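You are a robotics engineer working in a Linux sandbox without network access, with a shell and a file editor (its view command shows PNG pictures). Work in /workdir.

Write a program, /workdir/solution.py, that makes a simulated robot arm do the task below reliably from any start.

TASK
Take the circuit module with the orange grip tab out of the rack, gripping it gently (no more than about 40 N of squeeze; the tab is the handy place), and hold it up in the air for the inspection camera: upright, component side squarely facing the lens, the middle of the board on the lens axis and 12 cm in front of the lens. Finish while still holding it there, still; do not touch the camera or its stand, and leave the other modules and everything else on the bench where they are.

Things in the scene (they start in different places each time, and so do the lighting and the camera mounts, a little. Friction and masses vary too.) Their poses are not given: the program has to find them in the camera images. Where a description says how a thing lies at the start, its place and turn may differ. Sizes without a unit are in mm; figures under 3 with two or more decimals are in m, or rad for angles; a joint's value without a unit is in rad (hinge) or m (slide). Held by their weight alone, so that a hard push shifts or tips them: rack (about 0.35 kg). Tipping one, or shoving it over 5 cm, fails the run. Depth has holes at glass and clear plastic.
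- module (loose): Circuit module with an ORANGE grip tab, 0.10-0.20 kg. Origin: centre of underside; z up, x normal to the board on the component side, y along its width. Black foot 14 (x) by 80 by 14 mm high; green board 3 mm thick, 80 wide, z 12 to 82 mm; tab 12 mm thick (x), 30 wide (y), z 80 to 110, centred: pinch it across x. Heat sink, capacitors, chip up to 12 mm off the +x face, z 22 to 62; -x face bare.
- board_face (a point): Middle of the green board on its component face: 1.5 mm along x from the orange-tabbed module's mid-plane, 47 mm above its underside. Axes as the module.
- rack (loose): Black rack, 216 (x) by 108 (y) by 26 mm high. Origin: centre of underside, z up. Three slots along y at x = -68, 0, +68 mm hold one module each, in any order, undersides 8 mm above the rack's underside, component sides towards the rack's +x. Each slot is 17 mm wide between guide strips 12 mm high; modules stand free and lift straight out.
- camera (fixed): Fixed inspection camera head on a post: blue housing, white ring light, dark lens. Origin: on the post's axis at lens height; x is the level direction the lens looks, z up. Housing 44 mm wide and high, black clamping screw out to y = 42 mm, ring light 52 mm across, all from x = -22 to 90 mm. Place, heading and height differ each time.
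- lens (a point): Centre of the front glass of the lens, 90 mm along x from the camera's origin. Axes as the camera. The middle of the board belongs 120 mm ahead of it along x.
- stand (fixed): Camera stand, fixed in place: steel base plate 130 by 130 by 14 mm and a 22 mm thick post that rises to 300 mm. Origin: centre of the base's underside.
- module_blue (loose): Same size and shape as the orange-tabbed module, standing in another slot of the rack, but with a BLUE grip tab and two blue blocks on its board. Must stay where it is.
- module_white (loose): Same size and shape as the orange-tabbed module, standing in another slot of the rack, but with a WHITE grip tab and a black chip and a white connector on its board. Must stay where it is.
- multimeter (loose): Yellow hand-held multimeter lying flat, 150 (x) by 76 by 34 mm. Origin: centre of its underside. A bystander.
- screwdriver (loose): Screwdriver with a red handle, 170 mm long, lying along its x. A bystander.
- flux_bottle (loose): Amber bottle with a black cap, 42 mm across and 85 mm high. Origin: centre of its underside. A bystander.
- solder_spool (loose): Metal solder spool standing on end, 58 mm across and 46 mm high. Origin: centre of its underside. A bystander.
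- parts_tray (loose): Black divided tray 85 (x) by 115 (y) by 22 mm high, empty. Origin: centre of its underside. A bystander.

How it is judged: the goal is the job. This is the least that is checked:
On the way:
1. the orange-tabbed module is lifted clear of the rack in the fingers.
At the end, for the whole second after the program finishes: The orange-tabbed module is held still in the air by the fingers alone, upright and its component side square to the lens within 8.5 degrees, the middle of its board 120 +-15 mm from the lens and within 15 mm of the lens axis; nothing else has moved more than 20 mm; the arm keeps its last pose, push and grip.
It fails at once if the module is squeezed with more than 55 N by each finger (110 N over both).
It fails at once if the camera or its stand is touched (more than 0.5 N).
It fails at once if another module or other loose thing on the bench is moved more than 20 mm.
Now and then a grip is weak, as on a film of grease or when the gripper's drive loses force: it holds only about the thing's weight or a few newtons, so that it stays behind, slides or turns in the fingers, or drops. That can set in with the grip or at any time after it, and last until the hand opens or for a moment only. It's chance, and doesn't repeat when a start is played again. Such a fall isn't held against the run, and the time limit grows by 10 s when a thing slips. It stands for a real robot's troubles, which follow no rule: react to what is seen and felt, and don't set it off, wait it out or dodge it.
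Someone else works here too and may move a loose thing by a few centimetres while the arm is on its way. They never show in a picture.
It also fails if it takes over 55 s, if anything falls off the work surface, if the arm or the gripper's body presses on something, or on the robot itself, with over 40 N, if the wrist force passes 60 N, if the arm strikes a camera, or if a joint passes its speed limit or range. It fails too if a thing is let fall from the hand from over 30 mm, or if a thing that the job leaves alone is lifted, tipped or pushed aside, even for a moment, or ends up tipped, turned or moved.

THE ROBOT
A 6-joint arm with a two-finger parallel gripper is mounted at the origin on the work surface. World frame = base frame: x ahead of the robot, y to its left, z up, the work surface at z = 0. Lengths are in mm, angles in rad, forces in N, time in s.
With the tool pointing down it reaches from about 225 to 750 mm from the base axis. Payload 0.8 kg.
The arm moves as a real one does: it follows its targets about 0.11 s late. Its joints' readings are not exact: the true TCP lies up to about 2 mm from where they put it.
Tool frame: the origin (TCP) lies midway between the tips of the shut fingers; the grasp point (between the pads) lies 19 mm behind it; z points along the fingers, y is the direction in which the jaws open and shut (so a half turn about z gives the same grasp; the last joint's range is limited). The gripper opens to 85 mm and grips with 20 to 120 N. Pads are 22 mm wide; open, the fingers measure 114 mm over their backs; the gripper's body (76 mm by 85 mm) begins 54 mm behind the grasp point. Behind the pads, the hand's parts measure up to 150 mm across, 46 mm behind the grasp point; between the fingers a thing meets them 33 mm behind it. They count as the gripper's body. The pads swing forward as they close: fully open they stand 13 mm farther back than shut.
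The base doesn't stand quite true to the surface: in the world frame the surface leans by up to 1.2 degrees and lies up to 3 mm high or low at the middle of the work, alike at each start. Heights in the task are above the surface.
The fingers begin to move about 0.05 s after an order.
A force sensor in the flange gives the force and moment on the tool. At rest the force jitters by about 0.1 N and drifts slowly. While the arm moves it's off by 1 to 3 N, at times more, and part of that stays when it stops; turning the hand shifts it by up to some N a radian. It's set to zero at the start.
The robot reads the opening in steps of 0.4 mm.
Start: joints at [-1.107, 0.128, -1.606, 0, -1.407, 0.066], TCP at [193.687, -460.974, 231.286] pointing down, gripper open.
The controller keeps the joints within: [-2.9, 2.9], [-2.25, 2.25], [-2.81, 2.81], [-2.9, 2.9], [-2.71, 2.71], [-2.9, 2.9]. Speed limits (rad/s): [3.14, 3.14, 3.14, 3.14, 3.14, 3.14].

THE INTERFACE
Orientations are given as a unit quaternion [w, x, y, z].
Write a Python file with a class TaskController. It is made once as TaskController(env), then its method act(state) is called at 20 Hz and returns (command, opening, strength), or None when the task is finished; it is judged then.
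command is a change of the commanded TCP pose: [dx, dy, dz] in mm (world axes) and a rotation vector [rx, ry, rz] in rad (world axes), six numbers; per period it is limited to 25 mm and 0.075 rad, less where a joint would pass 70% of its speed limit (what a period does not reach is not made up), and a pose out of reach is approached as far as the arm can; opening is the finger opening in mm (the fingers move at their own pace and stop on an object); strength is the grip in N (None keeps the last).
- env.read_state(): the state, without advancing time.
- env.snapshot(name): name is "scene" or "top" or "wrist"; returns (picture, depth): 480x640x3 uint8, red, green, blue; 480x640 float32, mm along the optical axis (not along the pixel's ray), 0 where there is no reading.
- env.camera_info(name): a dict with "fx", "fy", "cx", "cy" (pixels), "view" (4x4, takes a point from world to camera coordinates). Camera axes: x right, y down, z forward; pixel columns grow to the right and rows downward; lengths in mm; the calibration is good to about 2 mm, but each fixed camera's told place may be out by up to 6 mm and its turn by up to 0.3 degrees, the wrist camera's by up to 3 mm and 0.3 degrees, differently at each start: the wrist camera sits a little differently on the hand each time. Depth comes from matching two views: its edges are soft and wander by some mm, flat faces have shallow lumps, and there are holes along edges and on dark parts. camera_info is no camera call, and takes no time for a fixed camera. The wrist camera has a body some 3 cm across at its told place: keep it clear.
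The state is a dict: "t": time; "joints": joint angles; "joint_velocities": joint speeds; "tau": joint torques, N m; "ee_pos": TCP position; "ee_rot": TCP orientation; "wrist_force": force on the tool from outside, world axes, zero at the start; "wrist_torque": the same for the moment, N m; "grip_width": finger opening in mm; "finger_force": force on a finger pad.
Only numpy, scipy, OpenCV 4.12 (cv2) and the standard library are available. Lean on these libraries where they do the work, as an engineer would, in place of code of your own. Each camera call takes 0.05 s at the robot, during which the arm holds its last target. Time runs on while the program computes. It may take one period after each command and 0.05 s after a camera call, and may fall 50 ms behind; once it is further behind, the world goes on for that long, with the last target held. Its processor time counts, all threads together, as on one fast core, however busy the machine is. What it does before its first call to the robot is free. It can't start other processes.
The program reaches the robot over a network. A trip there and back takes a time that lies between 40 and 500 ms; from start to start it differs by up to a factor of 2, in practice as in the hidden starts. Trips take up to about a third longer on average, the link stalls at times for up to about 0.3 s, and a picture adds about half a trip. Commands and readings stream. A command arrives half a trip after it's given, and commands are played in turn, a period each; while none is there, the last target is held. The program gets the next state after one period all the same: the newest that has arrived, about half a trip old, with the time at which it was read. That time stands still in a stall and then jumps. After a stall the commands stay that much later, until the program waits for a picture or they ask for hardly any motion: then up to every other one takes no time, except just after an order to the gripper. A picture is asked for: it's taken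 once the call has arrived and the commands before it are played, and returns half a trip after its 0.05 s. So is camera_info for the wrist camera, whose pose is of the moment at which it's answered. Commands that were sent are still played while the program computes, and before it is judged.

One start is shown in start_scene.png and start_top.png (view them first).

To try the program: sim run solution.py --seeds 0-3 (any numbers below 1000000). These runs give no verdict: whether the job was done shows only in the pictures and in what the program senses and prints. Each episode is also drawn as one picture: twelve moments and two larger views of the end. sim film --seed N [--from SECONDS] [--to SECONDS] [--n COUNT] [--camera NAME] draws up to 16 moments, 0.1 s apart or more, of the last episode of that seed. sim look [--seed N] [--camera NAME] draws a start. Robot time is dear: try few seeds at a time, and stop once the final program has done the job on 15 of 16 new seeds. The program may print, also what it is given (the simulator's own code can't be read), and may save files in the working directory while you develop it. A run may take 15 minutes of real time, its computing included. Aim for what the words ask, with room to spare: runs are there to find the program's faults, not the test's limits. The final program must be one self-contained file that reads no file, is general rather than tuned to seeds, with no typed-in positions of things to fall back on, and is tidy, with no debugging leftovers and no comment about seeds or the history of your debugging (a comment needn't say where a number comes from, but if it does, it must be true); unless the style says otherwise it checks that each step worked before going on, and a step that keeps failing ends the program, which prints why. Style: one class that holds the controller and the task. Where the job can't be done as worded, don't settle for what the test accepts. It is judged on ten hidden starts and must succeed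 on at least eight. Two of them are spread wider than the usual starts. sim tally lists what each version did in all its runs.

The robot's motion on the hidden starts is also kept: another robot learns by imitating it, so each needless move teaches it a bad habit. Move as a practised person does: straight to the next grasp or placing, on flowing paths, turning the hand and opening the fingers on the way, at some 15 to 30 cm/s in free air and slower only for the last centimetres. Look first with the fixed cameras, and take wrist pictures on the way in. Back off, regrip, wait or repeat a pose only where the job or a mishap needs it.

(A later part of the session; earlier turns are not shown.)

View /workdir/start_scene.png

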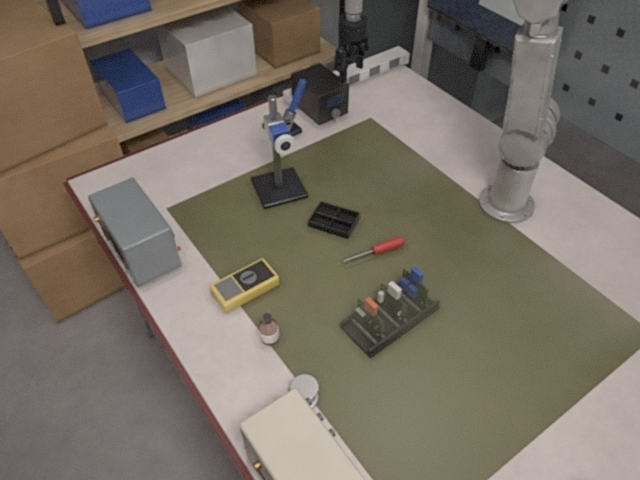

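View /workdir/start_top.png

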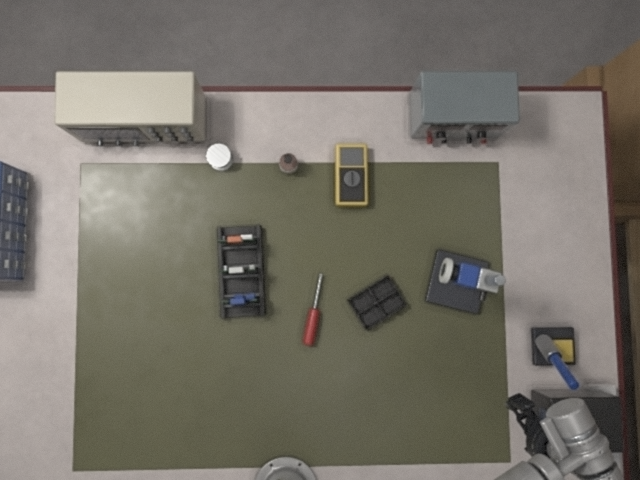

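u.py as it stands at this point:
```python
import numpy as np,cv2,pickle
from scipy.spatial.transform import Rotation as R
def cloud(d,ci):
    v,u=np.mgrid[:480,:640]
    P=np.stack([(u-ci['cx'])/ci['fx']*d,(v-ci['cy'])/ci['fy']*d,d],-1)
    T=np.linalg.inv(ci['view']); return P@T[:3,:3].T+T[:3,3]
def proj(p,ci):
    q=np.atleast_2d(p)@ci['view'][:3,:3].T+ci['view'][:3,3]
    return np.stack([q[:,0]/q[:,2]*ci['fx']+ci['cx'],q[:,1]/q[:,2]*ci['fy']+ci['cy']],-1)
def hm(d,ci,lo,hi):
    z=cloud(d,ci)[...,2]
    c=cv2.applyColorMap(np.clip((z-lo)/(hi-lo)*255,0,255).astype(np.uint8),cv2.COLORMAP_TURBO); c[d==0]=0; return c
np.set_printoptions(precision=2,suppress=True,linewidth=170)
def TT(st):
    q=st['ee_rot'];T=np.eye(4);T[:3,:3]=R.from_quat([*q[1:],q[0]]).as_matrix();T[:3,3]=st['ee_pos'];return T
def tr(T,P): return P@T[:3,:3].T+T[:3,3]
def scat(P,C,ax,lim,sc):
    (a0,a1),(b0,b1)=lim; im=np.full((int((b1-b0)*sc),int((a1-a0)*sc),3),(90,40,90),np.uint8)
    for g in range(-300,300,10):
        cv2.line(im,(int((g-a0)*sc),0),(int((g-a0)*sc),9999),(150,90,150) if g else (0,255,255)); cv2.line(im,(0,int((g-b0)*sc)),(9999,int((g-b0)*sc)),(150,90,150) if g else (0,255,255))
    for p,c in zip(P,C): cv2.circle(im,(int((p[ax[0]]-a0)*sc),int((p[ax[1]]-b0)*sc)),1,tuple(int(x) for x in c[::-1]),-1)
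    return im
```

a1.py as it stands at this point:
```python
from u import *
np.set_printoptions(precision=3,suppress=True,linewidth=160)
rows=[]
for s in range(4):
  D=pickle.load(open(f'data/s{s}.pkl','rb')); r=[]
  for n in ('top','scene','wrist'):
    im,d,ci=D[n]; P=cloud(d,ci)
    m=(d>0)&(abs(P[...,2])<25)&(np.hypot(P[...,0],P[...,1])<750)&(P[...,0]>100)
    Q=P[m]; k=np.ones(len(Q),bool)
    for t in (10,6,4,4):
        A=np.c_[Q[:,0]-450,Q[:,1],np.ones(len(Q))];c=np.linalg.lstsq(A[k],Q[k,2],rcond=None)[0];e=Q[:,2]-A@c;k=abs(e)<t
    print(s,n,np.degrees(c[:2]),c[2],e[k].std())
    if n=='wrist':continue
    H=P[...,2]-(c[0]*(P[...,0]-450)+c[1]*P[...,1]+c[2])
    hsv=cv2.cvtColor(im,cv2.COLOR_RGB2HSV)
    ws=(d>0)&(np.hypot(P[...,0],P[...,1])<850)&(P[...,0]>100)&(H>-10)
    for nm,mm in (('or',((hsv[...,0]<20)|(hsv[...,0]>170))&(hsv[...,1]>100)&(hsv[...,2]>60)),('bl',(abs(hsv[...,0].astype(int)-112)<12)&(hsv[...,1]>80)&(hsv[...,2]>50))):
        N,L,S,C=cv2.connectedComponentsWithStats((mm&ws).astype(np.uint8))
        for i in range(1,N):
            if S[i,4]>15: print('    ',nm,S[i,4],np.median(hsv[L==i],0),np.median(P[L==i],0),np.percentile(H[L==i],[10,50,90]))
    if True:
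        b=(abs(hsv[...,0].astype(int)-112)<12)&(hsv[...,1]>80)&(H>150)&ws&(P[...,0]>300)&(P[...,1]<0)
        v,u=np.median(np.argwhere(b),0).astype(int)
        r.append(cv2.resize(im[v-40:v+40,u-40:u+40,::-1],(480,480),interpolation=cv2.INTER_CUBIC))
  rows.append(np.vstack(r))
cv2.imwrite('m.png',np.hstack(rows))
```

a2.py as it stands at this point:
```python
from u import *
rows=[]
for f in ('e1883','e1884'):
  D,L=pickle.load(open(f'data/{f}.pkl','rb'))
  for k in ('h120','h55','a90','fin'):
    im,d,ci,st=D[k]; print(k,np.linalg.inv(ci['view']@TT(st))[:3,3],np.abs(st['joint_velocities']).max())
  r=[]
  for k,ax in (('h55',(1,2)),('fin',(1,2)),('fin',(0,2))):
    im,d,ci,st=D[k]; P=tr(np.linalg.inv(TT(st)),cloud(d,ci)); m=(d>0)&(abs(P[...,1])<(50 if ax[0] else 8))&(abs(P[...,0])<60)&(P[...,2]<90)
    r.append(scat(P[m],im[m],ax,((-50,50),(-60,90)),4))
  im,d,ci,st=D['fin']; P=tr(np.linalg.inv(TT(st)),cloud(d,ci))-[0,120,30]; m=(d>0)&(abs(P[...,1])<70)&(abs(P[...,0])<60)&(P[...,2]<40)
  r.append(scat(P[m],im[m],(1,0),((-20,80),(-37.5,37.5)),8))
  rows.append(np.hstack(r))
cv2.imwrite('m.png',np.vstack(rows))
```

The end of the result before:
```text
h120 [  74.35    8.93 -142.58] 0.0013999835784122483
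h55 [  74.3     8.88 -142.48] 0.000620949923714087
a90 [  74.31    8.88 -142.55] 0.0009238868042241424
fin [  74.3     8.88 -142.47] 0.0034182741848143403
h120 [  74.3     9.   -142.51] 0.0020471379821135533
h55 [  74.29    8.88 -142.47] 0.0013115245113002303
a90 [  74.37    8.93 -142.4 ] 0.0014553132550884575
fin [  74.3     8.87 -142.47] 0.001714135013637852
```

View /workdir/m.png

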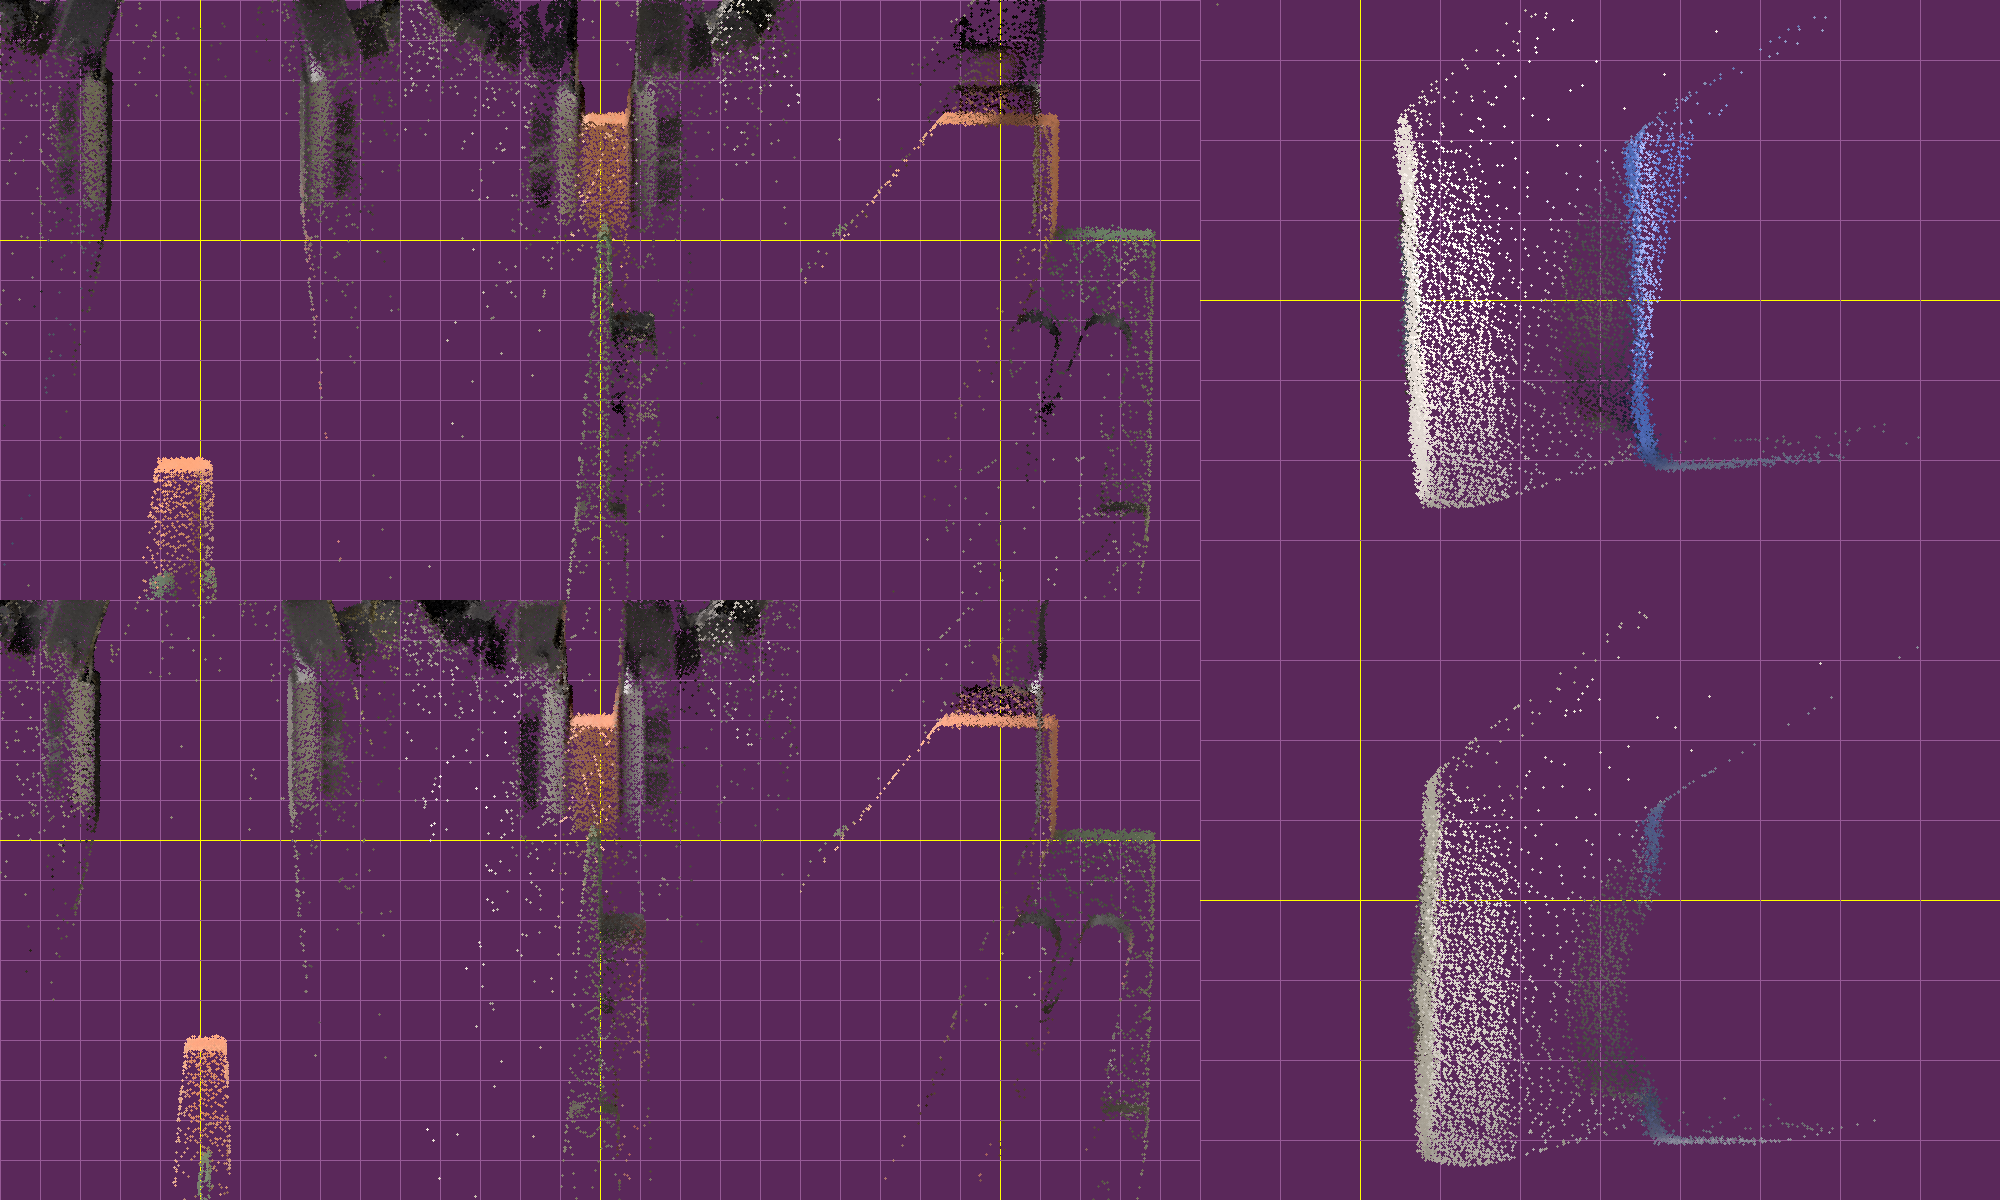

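```bash
cd /workdir; cat > solution.py <<'E'
"""Take the orange-tabbed module out of the rack and show it to the inspection camera.

Lengths are in mm, angles in rad, poses are 4x4 matrices in the robot's base frame.
"""
from itertools import product
from types import SimpleNamespace

import cv2
import numpy as np
from scipy.optimize import least_squares
from scipy.spatial import ConvexHull
from scipy.spatial.transform import Rotation


class TaskController:
    """The task is one generator, `_task`, that yields a motion command per period."""

    PERIOD = 0.05

    # Boxes as (low corner, high corner) in the module's frame.
    TAB = np.array([[-6, -15, 80], [6, 15, 110.0]])
    BOARD = np.array([[-1.5, -40, 12], [1.5, 40, 82.0]])
    FOOT = np.array([[-7, -40, 0], [7, 40, 14.0]])
    PARTS = np.array([[1.5, -38, 22], [13.5, 38, 62.0]])
    BOARD_FACE = np.array([1.5, 0, 47])
    SLOT_FLOOR, SLOT_PITCH = 8.0, 68.0

    # The inspection camera, in the lens' frame.
    HOUSING = np.array([[-67, -22, -22], [-28, 22, 22.0]])
    RING_RADIUS, RING_DEPTH = 26.0, 11.0
    POST_OFFSET, POST_HEIGHT = 90.0, 300.0
    VIEW_DISTANCE = 120.0

    # Colours as OpenCV HSV ranges.
    ORANGE = ((6, 80, 50), (17, 255, 255))
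    BLUE = ((100, 75, 45), (124, 255, 255))
    GREEN = ((42, 45, 15), (90, 255, 255))

    GRIP_FORCE = 32.0
    OPENING = 50.0
    GRIP_HEIGHT = 79.0          # fingertips on the module: the pads cover the whole tab
    HOVER = 70.0                # wrist picture from this far above the grasp
    LIFT = 140.0                # takes the foot above the neighbours' tabs
    SPEED, SLOW_SPEED, ACCELERATION, TURN_RATE = 280.0, 60.0, 600.0, 1.35
    WRIST_RANGE = 2.75
    CONTACT_FORCE = 15.0
    TRIES = 4

    def __init__(self, env):
        self.env = env
        self.state = None
        self.target = None          # commanded TCP pose
        self.opening = 85.0
        self.lens_of = {}           # camera name -> camera_info
        self.mount = None           # wrist camera in the tool frame
        self.bench = None           # frame on the work surface, z along its normal
        self.lens = None            # lens frame of the inspection camera
        self.module = None          # the module where it stands
        self.held = None            # the module in the tool frame
        self.steps = self._task()

    def act(self, state):
        self.state = state
        try:
            return next(self.steps), self.opening, self.GRIP_FORCE
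        except StopIteration:
            return None
        except RuntimeError as reason:
            print(f"Giving up: {reason}")
            return None

    # ------------------------------------------------------------------ task

    def _task(self):
        self.target = self._tcp()
        self._survey()
        for _ in range(self.TRIES):
            if (yield from self._pick()) and (yield from self._present()):
                return
            raise RuntimeError("lost")

    def _survey(self):
        """Find the surface, the module and the inspection camera with a fixed camera."""
        info = self.lens_of["wrist"] = self.env.camera_info("wrist")
        self.mount = np.linalg.inv(info["view"] @ self._tcp())
        for name in ("top", "scene", "top"):
            view = self._look(name)
            self.bench = self._find_bench(view)
            self.module, self.lens = self._find_racked_module(view), self._find_lens(view)
            if self.module is not None and self.lens is not None:
                return
        raise RuntimeError("the module or the inspection camera is not in sight")

    def _pick(self):
        grasp = self._choose_grasp()
        hover = self._moved(grasp, z=-self.HOVER)
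        yield from self._move(hover, self._way_over_stand(hover), opening=self.OPENING)
        for attempt in range(self.TRIES):
            view = yield from self._look_from_wrist(centre_on_fingers=True)
            seen = self._find_standing_module(view)
            if seen is None:
                raise RuntimeError("no tab")
            shift = seen[:3, 3] - self.module[:3, 3]
            self._say("hover", shift, self._angle(seen, self.module))
            if attempt == 0 and np.linalg.norm(shift[:2]) < 15:
                self.lens[:3, 3] += shift
            self.module = seen
            grasp = self._choose_grasp()
            if np.linalg.norm(shift[:2]) < 20 and self._angle(grasp, self.target) < 0.3:
                break
            yield from self._move(self._moved(grasp, z=-self.HOVER))
        above = self._moved(grasp, z=-0.75 * self.HOVER)[:3, 3]
        yield from self._move(grasp, [above], slow_end=20, turn=(0, 0.45))
        self.opening = 0.0
        self.held = np.linalg.inv(grasp) @ self.module
        for _ in range(40):
            yield np.zeros(6)
            if self._holding() and self.state["finger_force"] > 20:
                return True
        return False

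    def _present(self):
        goal = self._show_pose(self.held)
        corner = self.target[:3, 3] + self.LIFT * self.bench[:3, 2]
        yield from self._move(goal, [corner], slow_start=12, turn=(0.2, 0.95))
        for _ in range(self.TRIES):
            view = yield from self._look_from_wrist()
            held, lens = self._find_held_module(view), self._refine_lens(view)
            if held is None or lens is None:
                return False
            self._say("held", self._vec(np.linalg.inv(self.held) @ held), "lens", self._vec(np.linalg.inv(self.lens) @ lens))
            self.held, self.lens = held, lens
            goal = self._show_pose(held)
            error = np.linalg.inv(goal @ held) @ self._tcp() @ held
            miss = np.linalg.norm(self._apply(error, self.BOARD_FACE) - self.BOARD_FACE)
            self._say("miss", miss, np.degrees(self._angle(goal, self._tcp())))
            if miss < 3 and self._angle(goal, self._tcp()) < 0.035:
                return True
            yield from self._move(goal)
        return False

    def _say(self, *a):
        np.set_printoptions(precision=2, suppress=True)
        print(round(self.state["t"], 2), *a)

    def _vec(self, T):
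        return np.r_[T[:3, 3], np.degrees(Rotation.from_matrix(T[:3, :3]).as_rotvec())]

    def _holding(self):
        return 9 < self.state["grip_width"] < 15

    # -------------------------------------------------------------- planning

    def _show_pose(self, held):
        """TCP pose that puts a module held as `held` in front of the lens."""
        face = self._moved(self.lens, x=self.VIEW_DISTANCE) @ self._pose(turn=(0, 0, np.pi))
        return face @ self._pose(-self.BOARD_FACE) @ np.linalg.inv(held)

    def _choose_grasp(self):
        """Of the two top grasps on the tab, the one that leaves the wrist most room."""
        def wrist_turn(grasp):
            shown = self._show_pose(np.linalg.inv(grasp) @ self.module)
            return max(abs(self._wrist_angle(grasp)), abs(self._wrist_angle(shown)))

        grasps = [self.module @ self._pose((0, 0, self.GRIP_HEIGHT), np.pi * np.array([1, s, 0]) / 2 ** 0.5)
                  for s in (1, -1)]
        return min(grasps, key=wrist_turn)

    @staticmethod
    def _wrist_angle(tcp):
        """Heading of the hand relative to the arm's plane, for a hand that points down."""
        return np.angle(complex(*tcp[:2, 0]) / complex(*tcp[:2, 3]))

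    def _way_over_stand(self, goal):
        """Way points to `goal` that come down onto it and keep clear of the camera stand."""
        start, end = self.target[:3, 3], goal[:3, 3]
        above = self._moved(goal, z=-45)[:3, 3]
        line = np.linspace(start, above, 60)
        head = self._apply(self.lens, np.linspace((0, 0, 0), (-self.POST_OFFSET, 0, 0), 4))
        gap = np.linalg.norm(line[:, None, :2] - head[None, :, :2], axis=2).min(axis=1)
        near = line[gap < 140]
        height = self.bench[2, 3] + self.POST_HEIGHT + 40
        return [np.r_[p[:2], max(p[2], height)] for p in near[[0, -1]]] + [above] if len(near) else [above]

    # ---------------------------------------------------------------- motion

    def _move(self, goal, via=(), opening=None, slow_start=0.0, slow_end=0.0, turn=(0.0, 0.9), abort=None):
        """Move to `goal` along a polyline with rounded corners. False if `abort()` stopped it."""
        start = self.target
        path = self._rounded([start[:3, 3], *via, goal[:3, 3]])
        length = np.linalg.norm(np.diff(path, axis=0), axis=1)
        share = np.r_[0, np.cumsum(length + 1e-6)] / np.sum(length + 1e-6)
        turned = np.clip((share - turn[0]) / (turn[1] - turn[0]), 0, 1)
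        turned = 0.5 * turned + 0.5 * turned ** 2 * (3 - 2 * turned)
        turns = self._turns(start, goal, turned)
        angle = (turns[1:] * turns[:-1].inv()).magnitude()

        # Speed along the path, with turning counted as travel.
        step = np.maximum(np.maximum(length, angle * self.SPEED / self.TURN_RATE), 1e-6)
        along = np.r_[0, np.cumsum(step)]
        limit = np.full(len(path), self.SPEED)
        limit[(along < slow_start) | (along > along[-1] - slow_end)] = self.SLOW_SPEED
        limit[[0, -1]] = 0
        reach = limit[None] ** 2 + 2 * self.ACCELERATION * np.abs(along[:, None] - along[None])
        speed = np.sqrt(reach.min(axis=1))
        times = np.r_[0, np.cumsum(2 * step / (speed[1:] + speed[:-1]))]
        index = np.interp(np.arange(0, times[-1] + 3 * self.PERIOD, self.PERIOD), times, np.arange(len(path)))
        index = np.convolve(np.r_[0, index], np.ones(3) / 3, "valid")

        if opening is not None:
            self.opening = opening
        samples = np.arange(len(path))
        places = np.column_stack([np.interp(index, samples, column) for column in path.T])
        for place, rotation in zip(places, self._turns(start, goal, np.interp(index, samples, turned)).as_matrix()):
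            if abort is not None and abort():
                return False
            spin = Rotation.from_matrix(rotation @ self.target[:3, :3].T).as_rotvec()
            command = np.r_[place - self.target[:3, 3], spin]
            self.target = np.eye(4)
            self.target[:3, :3], self.target[:3, 3] = rotation, place
            yield command
        return True

    def _turns(self, start, goal, share):
        """Orientations from `start` to `goal`, turning the way the last joint's range allows."""
        def heading(tcp):
            return np.arctan2(tcp[1, 3], tcp[0, 3]) + self._wrist_angle(tcp)

        yaw = heading(goal) - heading(start)
        first = Rotation.from_matrix(start[:3, :3])
        rest = (Rotation.from_rotvec([0, 0, yaw]) * first).inv() * Rotation.from_matrix(goal[:3, :3])
        return (Rotation.from_rotvec(np.outer(share, [0, 0, yaw])) * first
                * Rotation.from_rotvec(np.outer(share, rest.as_rotvec())))

    @staticmethod
    def _rounded(corners, radius=100.0, samples=200):
        """Evenly spaced points along a polyline whose corners are cut by parabolas."""
        corners = np.array(corners, float)
        legs = np.linalg.norm(np.diff(corners, axis=0), axis=1) + 1e-9
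        room = 0.5 * legs
        room[[0, -1]] = 0.7 * legs[[0, -1]]
        points = [corners[:1]]
        u = np.linspace(0, 1, 25)[:, None]
        for i in range(1, len(corners) - 1):
            here = corners[i]
            enter = here + (corners[i - 1] - here) * min(radius, room[i - 1]) / legs[i - 1]
            leave = here + (corners[i + 1] - here) * min(radius, room[i]) / legs[i]
            points.append((1 - u) ** 2 * enter + 2 * u * (1 - u) * here + u ** 2 * leave)
        points = np.vstack(points + [corners[-1:]])
        along = np.r_[0, np.cumsum(np.linalg.norm(np.diff(points, axis=0), axis=1) + 1e-9)]
        even = np.linspace(0, along[-1], samples)
        return np.column_stack([np.interp(even, along, column) for column in points.T])

    # -------------------------------------------------------------- pictures

    def _look(self, name):
        picture, depth = self.env.snapshot(name)
        self.state = self.env.read_state()
        if name not in self.lens_of:
            self.lens_of[name] = self.env.camera_info(name)
        info = self.lens_of[name]
        pose = self._tcp() @ self.mount if name == "wrist" else np.linalg.inv(info["view"])
        return self._make_view(picture, depth, info, pose)

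    def _make_view(self, picture, depth, info, pose):
        focal, centre = np.array([info["fx"], info["fy"]]), np.array([info["cx"], info["cy"]])
        matrix = np.array([[focal[0], 0, centre[0]], [0, focal[1], centre[1]], [0, 0, 1]])
        rows, columns = np.indices(depth.shape, np.float32)
        rays = cv2.transform(cv2.merge([columns, rows, np.ones_like(rows)]), pose[:3, :3] @ np.linalg.inv(matrix))
        points = rays * np.where(depth > 0, depth, np.nan)[..., None] + pose[:3, 3].astype(np.float32)
        hsv = cv2.cvtColor(cv2.GaussianBlur(picture, (3, 3), 0.6), cv2.COLOR_RGB2HSV)
        return SimpleNamespace(hsv=hsv, depth=depth, rays=rays, points=points, pose=pose, focal=focal, centre=centre)

    def _look_from_wrist(self, centre_on_fingers=False):
        for _ in range(2):
            yield np.zeros(6)
        view = self._look("wrist")
        if centre_on_fingers:
            self._centre_on_fingers(view)
        return view

    def _centre_on_fingers(self, view):
        """Correct the wrist camera's sideways place: the open pads lie evenly about the TCP."""
        tcp = self._tcp()
        x, y, z = np.moveaxis(self._in_frame(view, tcp), -1, 0)
        half = self.state["grip_width"] / 2
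        pads = (np.abs(x + 2) < 7) & (np.abs(z + 24) < 14) & (np.abs(np.abs(y) - half) < 6)
        left, right = y[pads & (y < 0)], y[pads & (y > 0)]
        if min(len(left), len(right)) > 40:
            offset = (np.median(left) + np.median(right)) / 2
            self._say("pads", offset, len(left), len(right), np.median(right) - np.median(left) - 2 * half)
            self.mount[1, 3] -= offset
            view.pose = tcp @ self.mount
            view.points -= (offset * tcp[:3, 1]).astype(np.float32)

    # ------------------------------------------------------------ perception

    def _find_bench(self, view):
        points = view.points[::5, ::5].reshape(-1, 3).astype(float)
        points = points[(np.abs(points[:, 2]) < 30) & (points[:, 0] > 100) & (np.hypot(*points.T[:2]) < 750)]
        inliers = points
        for band in (10, 5, 4):
            middle = inliers.mean(axis=0)
            normal = np.linalg.eigh(np.cov(inliers.T))[1][:, 0]
            inliers = points[np.abs((points - middle) @ normal) < band]
        tilt = np.cross([0, 0, 1], normal * np.sign(normal[2]))
        return self._pose(middle, tilt)

    def _find_racked_module(self, view):
        """Pose of the orange-tabbed module in the rack, from a fixed camera."""
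        local = self._in_frame(view, self.bench)
        tab_top = self.SLOT_FLOOR + self.TAB[1, 2]
        tops = np.abs(local[..., 2] - tab_top + 3) < 11
        tab = self._best_blob(self._colour(view, self.ORANGE), tops & self._within_reach(view), 8)
        if tab is None:
            return None
        place = self._on_level(view, tab, tab_top - 15).mean(axis=0)
        row = local[tops & (np.linalg.norm(local[..., :2] - place[:2], axis=-1) < 2 * self.SLOT_PITCH + 25)]
        axis = np.linalg.eigh(np.cov(row[:, :2].T))[1][:, 1]
        module = self.bench @ self._pose((*place[:2], self.SLOT_FLOOR), (0, 0, np.arctan2(axis[1], axis[0])))

        # All boards face the same way; the blue module's blocks show from afar which way that is.
        x, y, z = np.moveaxis(self._in_frame(view, module), -1, 0)
        blue = self._colour(view, self.BLUE) & (np.abs(x) < 2 * self.SLOT_PITCH + 25) & (np.abs(y) < 45)
        if np.any(blue & tops):
            slot = np.round(np.median(x[blue & tops]) / self.SLOT_PITCH) * self.SLOT_PITCH
            other = self._moved(module, x=slot)
            blue[blue] = self._outside(view, other, self._corners(self.TAB), np.argwhere(blue)[:, ::-1]) > 2
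            blocks = self._on_level(view, blue, self.SLOT_FLOOR + self.PARTS[1, 2])
            side = self._apply(np.linalg.inv(other) @ self.bench, blocks)[:, 0]
            self._say("blocks", len(side), np.percentile(side, [10, 50, 90]) if len(side) else 0)
            if np.sign(side).sum() < 0:
                module = module @ self._pose(turn=(0, 0, np.pi))
        return module

    def _find_lens(self, view):
        """Lens frame from a fixed camera: fitted to the blue housing and the white ring."""
        local = self._in_frame(view, self.bench)
        raised = (local[..., 2] > 135) & (local[..., 2] < self.POST_HEIGHT + 30) & self._within_reach(view)
        blue = self._colour(view, self.BLUE)
        best, lens = np.inf, None
        for _ in range(3):
            housing = self._best_blob(blue, raised, 60)
            if housing is None:
                break
            blue &= ~housing
            top = np.nanmedian(local[housing & raised], axis=0)
            distance = np.linalg.norm(local[..., :2] - top[:2], axis=-1)
            head = (distance < 85) & (np.abs(local[..., 2] - top[2]) < 8)
            post = (distance < 70) & (local[..., 2] > top[2] + 15) & (local[..., 2] < self.POST_HEIGHT + 10)
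            axis = np.linalg.eigh(np.cov(local[head][:, :2].T))[1][:, 1]
            behind = local[post if post.sum() > 10 else head][:, :2].mean(axis=0)
            axis *= np.sign(axis @ (top[:2] - behind))
            guess = self._moved(self.bench @ self._pose(top, (0, 0, np.arctan2(axis[1], axis[0]))),
                                x=-self.HOUSING[:, 0].mean(), z=-self.HOUSING[1, 2])
            ring = self._ring_mask(view, guess, 14)
            if ring is None:
                continue
            flat = local[housing & head]
            level = self._apply(self.bench, np.median(flat, axis=0)[None])
            fitted, error = self._fit(
                view, guess, (10, 10, 5, 0, 0, 0.2),
                outlines=[(self._corners(self.HOUSING), housing), (self._ring_rim(), ring)],
                surfaces=[(lambda p: 10 * self._to_box(p, self.HOUSING), level)])
            self._say("lensfit", error, self._vec(np.linalg.inv(guess) @ fitted))
            if error < best:
                best, lens = error, fitted
            if best < 0.6:
                break
        return lens if best < 1.5 else None

    def _ring_mask(self, view, lens, margin):
        """The white ring light near where `lens` puts it, with its dark middle filled in."""
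        x, y, z = np.moveaxis(self._in_frame(view, lens), -1, 0)
        near = (np.abs(x + self.RING_DEPTH / 2) < margin) & (np.hypot(y, z) < self.RING_RADIUS + margin)
        if near.sum() < 30:
            return None
        brightness = view.hsv[..., 2]
        white = (brightness > 0.62 * np.percentile(brightness[near], 80)) & (view.hsv[..., 1] < 60)
        around = cv2.dilate(near.astype(np.uint8), np.ones((5, 5), np.uint8)) > 0
        return self._best_blob(white & around, near, 20)

    def _ring_rim(self):
        angle = np.linspace(0, 2 * np.pi, 32, endpoint=False)
        rim = self.RING_RADIUS * np.column_stack([np.cos(angle), np.sin(angle)])
        return np.vstack([np.column_stack([np.full(32, x), rim]) for x in (0, -self.RING_DEPTH)])

    def _refine_lens(self, view):
        """Lens frame from the wrist camera: fitted to the ring light's face and outline."""
        ring = self._ring_mask(view, self.lens, 22)
        if ring is None:
            return None

        def to_ring(p):
            return np.maximum(np.abs(p[:, 0] + self.RING_DEPTH / 2) - self.RING_DEPTH / 2,
                              np.hypot(p[:, 1], p[:, 2]) - self.RING_RADIUS)

        points = self._inner_points(view, ring, 500)
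        if len(points) < 100:
            return None
        offset = np.median(self._apply(np.linalg.inv(self.lens), points), axis=0) - (-1, 0, 10)
        lens, error = self._fit(view, self._moved(self.lens, *offset), (20, 20, 20, 0, 0, 0.05),
                                outlines=[(self._ring_rim(), ring)], surfaces=[(to_ring, points)])
        self._say("ringfit", error)
        return lens if error < 1.5 else None

    def _find_standing_module(self, view):
        """Pose of the module near its last known place, from the wrist camera."""
        local = self._in_frame(view, self.module)
        near = (np.hypot(local[..., 0], local[..., 1]) < 110) & (np.abs(local[..., 2] - 105) < 22)
        tab = self._best_blob(self._colour(view, self.ORANGE), near, 100)
        if tab is None:
            return None
        points = local[tab & near]
        top = points[points[:, 2] > np.percentile(points[:, 2], 80) - 2.5].astype(float)
        across = np.linalg.eigh(np.cov(top[:, :2].T))[1][:, 0]
        guess = self.module @ self._pose(top.mean(axis=0) - (0, 0, self.TAB[1, 2]),
                                         (0, 0, np.arctan(across[1] / across[0])))
        module, error = self._fit_module(view, guess, tab, (10, 10, 10, 0.003, 0.01, 0.2))
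        if error > 1.5:
            return None
        return self._facing_its_parts(view, module)

    def _facing_its_parts(self, view, module):
        """`module`, turned half round if the components show on its -x side."""
        x, y, z = np.moveaxis(self._in_frame(view, module), -1, 0)
        beside = (np.abs(np.abs(x) - 10) < 4.5) & (np.abs(y) < 38) & (z > 25) & (z < 66)
        self._say("side", (x[beside] > 0).sum(), (x[beside] < 0).sum())
        return module @ self._pose(turn=(0, 0, np.pi)) if np.sign(x[beside]).sum() < 0 else module

    def _find_held_module(self, view):
        """Pose of the module in the tool frame, or None if it is not between the fingers."""
        tcp = self._tcp()
        x, y, z = np.moveaxis(self._in_frame(view, tcp), -1, 0)
        between = (np.abs(x) < 40) & (np.abs(y) < 20) & (np.abs(z + 10) < 45)
        tab = self._best_blob(self._colour(view, self.ORANGE), between, 200)
        if tab is None:
            return None
        module, error = self._fit_module(view, tcp @ self.held, tab, (3, 20, 20, 0.5, 0.005, 0.005))
        return np.linalg.inv(tcp) @ module if error < 1.5 else None

    def _fit_module(self, view, guess, tab, freedom):
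        """Fit the tab's outline and faces, then the board and the foot along with them."""
        outlines = [(self._corners(self.TAB), tab)]
        surfaces = [(lambda p: self._to_box(p, self.TAB), self._inner_points(view, tab, 200))]
        rough, _ = self._fit(view, guess, freedom, outlines, surfaces)

        def to_body(p):
            return np.minimum(self._to_box(p, self.BOARD), self._to_box(p, self.FOOT))

        points = view.points[self._colour(view, self.GREEN)]
        points = points[np.abs(to_body(self._apply(np.linalg.inv(rough), points))) < 5]
        surfaces.append((to_body, points[::len(points) // 200 + 1]))
        module, error = self._fit(view, guess, freedom, outlines, surfaces, start=rough)
        self._say("modfit", error, len(points), self._vec(np.linalg.inv(rough) @ module))
        return module, error

    def _fit(self, view, guess, freedom, outlines, surfaces, start=None):
        """Pose near `guess` that best explains a picture, and the median misfit.

        freedom:  expected error of `guess` along and about its own axes, 0 for fixed.
        outlines: (corners of a convex part, its mask in the picture).
        surfaces: (distance to a part in the body's frame, measured points on that part).
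        """
        freedom = np.array(freedom, float)
        free = freedom > 0
        edges = [(corners, self._edge_pixels(mask)) for corners, mask in outlines]

        def pose_of(values):
            change = np.zeros(6)
            change[free] = values * freedom[free]
            return guess @ self._pose(change[:3], change[3:])

        def misfit(values):
            pose = pose_of(values)
            inverse = np.linalg.inv(pose)
            # Edge pixels' centres lie half a pixel inside the true outline.
            return np.concatenate([values]
                                  + [self._outside(view, pose, corners, pixels) + 0.5 for corners, pixels in edges]
                                  + [distance(self._apply(inverse, points)) for distance, points in surfaces])

        values = np.zeros(free.sum())
        if start is not None:
            change = np.linalg.inv(guess) @ start
            values = np.r_[change[:3, 3], Rotation.from_matrix(change[:3, :3]).as_rotvec()][free] / freedom[free]
        for loss in ("soft_l1", "cauchy"):
            result = least_squares(misfit, values, loss=loss, x_scale="jac", ftol=2e-3, max_nfev=20)
            values = result.x
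        return pose_of(values), np.median(np.abs(result.fun))

    def _outside(self, view, pose, corners, pixels):
        """Signed distance of pixels from the outline of a convex part at `pose`."""
        seen = self._apply(np.linalg.inv(view.pose) @ pose, corners)
        sides = ConvexHull(seen[:, :2] / seen[:, 2:] * view.focal + view.centre).equations
        return (pixels @ sides[:, :2].T + sides[:, 2]).max(axis=1)

    @staticmethod
    def _edge_pixels(mask):
        contours, _ = cv2.findContours(mask.astype(np.uint8), cv2.RETR_EXTERNAL, cv2.CHAIN_APPROX_NONE)
        pixels = np.vstack(contours)[:, 0]
        pixels = pixels[np.all((pixels > 0) & (pixels < np.array(mask.shape[::-1]) - 1), axis=1)]
        return pixels[::len(pixels) // 150 + 1].astype(float)

    @staticmethod
    def _inner_points(view, mask, count):
        """At most `count` points of a mask, away from its edge, where depth is poor."""
        inner = cv2.erode(mask.astype(np.uint8), np.ones((5, 5), np.uint8)) > 0
        points = view.points[inner & (view.depth > 0)]
        return points[::len(points) // count + 1].astype(float)

    @staticmethod
    def _best_blob(mask, support, least):
        """The connected patch of `mask` with most pixels in `support`, if it has `least` there."""
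        count, labels = cv2.connectedComponents(mask.astype(np.uint8))
        votes = np.bincount(labels[mask & support], minlength=count)
        return labels == votes.argmax() if votes.max() >= least else None

    @staticmethod
    def _colour(view, bounds):
        return cv2.inRange(view.hsv, *bounds) > 0

    @staticmethod
    def _within_reach(view):
        return (view.points[..., 0] > 0) & (np.hypot(view.points[..., 0], view.points[..., 1]) < 900)

    def _on_level(self, view, mask, height):
        """Where the rays of a mask meet the level `height` above the bench, in the bench frame."""
        eye = self._apply(np.linalg.inv(self.bench), view.pose[:3, 3])
        rays = view.rays[mask] @ self.bench[:3, :3]
        return eye + rays * (height - eye[2]) / rays[:, 2:]

    @staticmethod
    def _in_frame(view, frame):
        return cv2.transform(view.points, np.linalg.inv(frame)[:3])

    # -------------------------------------------------------------- geometry

    def _tcp(self):
        pose = self._pose(self.state["ee_pos"])
        pose[:3, :3] = Rotation.from_quat(self.state["ee_rot"], scalar_first=True).as_matrix()
        return pose

    @staticmethod
    def _pose(place=(0, 0, 0), turn=(0, 0, 0)):
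        pose = np.eye(4)
        pose[:3, :3], pose[:3, 3] = cv2.Rodrigues(np.array(turn, float))[0], place
        return pose

    def _moved(self, pose, x=0.0, y=0.0, z=0.0):
        """`pose` shifted along its own axes."""
        return pose @ self._pose((x, y, z))

    @staticmethod
    def _apply(pose, points):
        return points @ pose[:3, :3].T + pose[:3, 3]

    @staticmethod
    def _angle(a, b):
        return Rotation.from_matrix(a[:3, :3].T @ b[:3, :3]).magnitude()

    @staticmethod
    def _corners(box):
        return np.array(list(product(*box.T)))

    @staticmethod
    def _to_box(points, box):
        """Signed distance from points to the surface of a box."""
        beyond = np.maximum(box[0] - points, points - box[1])
        return np.linalg.norm(np.maximum(beyond, 0), axis=1) + np.minimum(beyond.max(axis=1), 0)
E
cat > off.py <<'E'
from u import *
import time,solution
def mk():
    c=solution.TaskController(None); c.state={'t':0}; return c
def V(c,e): return c._make_view(e[0],e[1],e[2],np.linalg.inv(e[2]['view']))
def draw(im,v,c,pose,corners,sc=1):
    s=c._apply(np.linalg.inv(v.pose)@pose,corners); p=(s[:,:2]/s[:,2:]*v.focal+v.centre+.5)*sc-.5
    cv2.polylines(im,[(cv2.convexHull(p.astype(np.float32))*16).astype(np.int32)],True,(0,255,255),1,cv2.LINE_AA,4)
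if __name__=='__main__':
  for s in range(4):
    D=pickle.load(open(f'data/s{s}.pkl','rb'))
    for n in ('top','scene'):
        c=mk(); t=time.process_time(); v=V(c,D[n]); c.bench=c._find_bench(v); m=c._find_racked_module(v); l=c._find_lens(v)
        print('==',s,n,None if m is None else c._vec(m),None if l is None else c._vec(l),time.process_time()-t)
  for f in ('e1883','e1884'):
    D,L=pickle.load(open(f'data/{f}.pkl','rb')); c=mk()
    v=V(c,D['top']); c.bench=c._find_bench(v); c.module=c._find_racked_module(v); c.lens=c._find_lens(v)
    print(f,c._vec(c.module),c._vec(c.lens))
    for k in ('h120','h55','h12'):
        c.state=D[k][3]; t=time.process_time(); v=V(c,D[k]); c.mount=np.linalg.inv(D[k][2]['view']@c._tcp()); c._centre_on_fingers(v); m=c._find_standing_module(v); print('==',k,c._vec(m),time.process_time()-t)
    c.held=np.linalg.inv(TT(D['grip'][3]))@m
    for k in ('lift','a30','fin'):
        c.state=D[k][3]; t=time.process_time(); v=V(c,D[k]); h=c._find_held_module(v); l=c._refine_lens(v); print('==',k,c._vec(np.linalg.inv(c.held)@h),None if l is None else c._vec(l),time.process_time()-t)
E
OMP_NUM_THREADS=1 OPENBLAS_NUM_THREADS=1 python3 off.py
```

```text
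0 blocks 52 [-13.48  -9.39  -3.81]
0 lensfit 0.4760316467643406 [-2.52 -2.13  0.49  0.   -0.    2.03]
== 0 top [553.15  98.79  11.14  -0.9    0.1  -19.19] [ 535.94 -269.7   214.69   -0.59    0.76   72.37] 0.05827877800000003
0 blocks 111 [-18.51 -11.92  -5.91]
0 lensfit 0.7294357774687796 [-7.71  2.03  0.13 -0.    0.   -4.23]
== 0 scene [540.3   98.39  12.07  -0.83   0.29 -20.48] [ 524.95 -270.25  215.21   -0.43    0.82   66.62] 0.05617940199999999
0 blocks 20 [-11.52  -8.45  -5.4 ]
0 lensfit 0.4825204370481515 [-2.51  1.05  0.66 -0.    0.    5.98]
== 1 top [517.21 152.3    6.07  -0.59   0.32  17.53] [ 561.53 -288.47  228.28   -0.36    0.63   81.77] 0.04793045699999998
0 blocks 295 [-27.44 -16.63  -5.05]
0 lensfit 0.6746285732056094 [-6.33  4.88  0.4   0.    0.   -4.41]
== 1 scene [522.22 142.23   3.52  -0.75   0.33  19.4 ] [ 566.44 -295.93  224.35   -0.53    0.71   78.57] 0.05349822999999998
0 blocks 41 [-10.13  -6.92  -3.1 ]
0 lensfit 0.4276011504283588 [-2.78 -1.98  0.52 -0.    0.    3.34]
== 2 top [598.32 254.57   2.8   -0.89  -0.07 -15.15] [ 590.84 -319.45  218.8    -0.69    0.69   84.13] 0.04758063299999998
0 blocks 232 [-20.31 -12.82  -5.38]
0 lensfit 0.5519118955770921 [-9.15  7.01  0.4   0.   -0.   -6.85]
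== 2 scene [586.38 258.29   1.36  -0.62   0.11 -16.13] [ 581.24 -313.57  212.59   -0.38    0.55   74.57] 0.043223481999999924
0 blocks 79 [-14.59 -10.2   -3.62]
0 lensfit 0.5571671387849513 [-1.77 -0.17  0.4  -0.   -0.    4.77]
== 3 top [461.35 213.54  11.99  -1.08   0.26   2.87] [ 527.73 -333.6   199.51   -0.8     0.86   69.71] 0.04101647000000008
0 blocks 243 [-28.31 -15.54  -3.89]
0 lensfit 0.5218608952955037 [-6.83  0.89  0.26  0.   -0.   -5.2 ]
== 3 scene [461.75 212.74   2.09  -1.07   0.16   4.74] [ 530.75 -331.    192.33   -0.9     0.69   63.16] 0.04597696800000006
0 blocks 52 [-13.48  -9.39  -3.81]
0 lensfit 0.4760316467643406 [-2.52 -2.13  0.49  0.   -0.    2.03]
e1883 [553.15  98.79  11.14  -0.9    0.1  -19.19] [ 535.94 -269.7   214.69   -0.59    0.76   72.37]
4.76 pads 1.47929 569 383 0.3498726
4.76 modfit 0.5060075059603264 101 [ 1.39  0.1  -0.04  0.01 -0.83 -1.74]
4.76 side 478 36
== h120 [551.7   91.42   7.34  -1.49  -4.44 -21.98] 0.03240927599999999
6.25 pads 1.3950291 621 353 0.32425308
6.25 modfit 0.38156665924272204 229 [ 1.18 -0.04 -0.06 -0.03 -0.63  0.54]
6.25 side 1020 33
== h55 [546.65  93.57   7.15  -1.05  -0.9  -19.27] 0.029380639999999958
7.75 pads 1.3919601 558 372 0.2940712
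7.75 modfit 0.3658983126757036 371 [-1.59 -0.09 -0.05 -0.02  0.85  0.98]
7.75 side 1245 43
== h12 [547.88  93.12   7.11  -1.08  -1.02 -18.62] 0.031990602000000035
12.65 modfit 0.35212505432292573 582 [-0.43 -0.33  0.01 -0.19  0.24  0.18]
== lift [ 2.83 -0.04  0.22 -0.2   0.38  0.2 ] None 0.028797889999999993
16.92 modfit 0.42703485023344 363 [-1.68 -0.28  0.01 -0.15  0.89  0.44]
16.92 ringfit 0.45350692213554566
== a30 [ 2.12 -0.98  0.35 -0.63  0.92  0.02] [ 530.16 -271.92  213.34   -0.6     0.75   70.87] 0.04122055800000002
18.33 modfit 0.44807089558599955 426 [-0.73  1.1   0.03  0.68  0.38  0.26]
18.33 ringfit 0.3822673760987616
== fin [ 3.2  -0.11  0.16 -0.21  0.37  0.28] [ 530.58 -271.53  213.51   -0.6     0.75   70.87] 0.04353642600000007
0 blocks 20 [-11.52  -8.45  -5.4 ]
0 lensfit 0.4825204370481515 [-2.51  1.05  0.66 -0.    0.    5.98]
e1884 [517.21 152.3    6.07  -0.59   0.32  17.53] [ 561.53 -288.47  228.28   -0.36    0.63   81.77]
4.7 pads -1.4913254 636 256 0.3286476
4.7 modfit 0.6068498048323789 7 [-0.01 -0.04 -0.   -0.02  0.    0.04]
4.7 side 485 40
== h120 [521.13 141.25   6.64   0.83   0.54  16.05] 0.029105245999999863
6.17 pads -1.6344023 612 254 0.2344017
6.17 modfit 0.422972931465047 85 [ 3.88  0.18  0.01  0.12 -2.25  0.56]
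6.17 side 715 83
== h55 [525.9  141.     6.82  -0.08  -2.21  16.24] 0.029635894000000107
7.6 pads -1.631176 595 279 0.27275848
7.6 modfit 0.4698903353582713 195 [ 1.33  0.61  0.04  0.37 -0.75 -0.37]
7.6 side 934 101
== h12 [526.18 141.41   6.8    0.23  -2.28  16.74] 0.03293975599999999
12.52 modfit 0.3673104650052412 455 [-0.01  0.41  0.01  0.25  0.    0.03]
== lift [-8.32 -1.1   0.13 -0.79  2.93  1.36] None 0.03188621299999994
16.82 modfit 0.3592848591668769 226 [-1.26 -0.55  0.02 -0.3   0.65  1.04]
16.82 ringfit 0.4518201179415602
== a30 [-9.05 -1.64  0.27 -1.    3.32  1.58] [ 565.15 -294.69  233.2    -0.36    0.63   81.17] 0.04483466299999983
18.27 modfit 0.43324769429924004 264 [-0.91  1.07  0.03  0.66  0.48  1.48]
18.27 ringfit 0.4392948666487513
== fin [-6.78 -0.84  0.02 -0.62  2.08  1.81] [ 565.69 -294.61  232.89   -0.36    0.63   81.55] 0.04407436499999995
```

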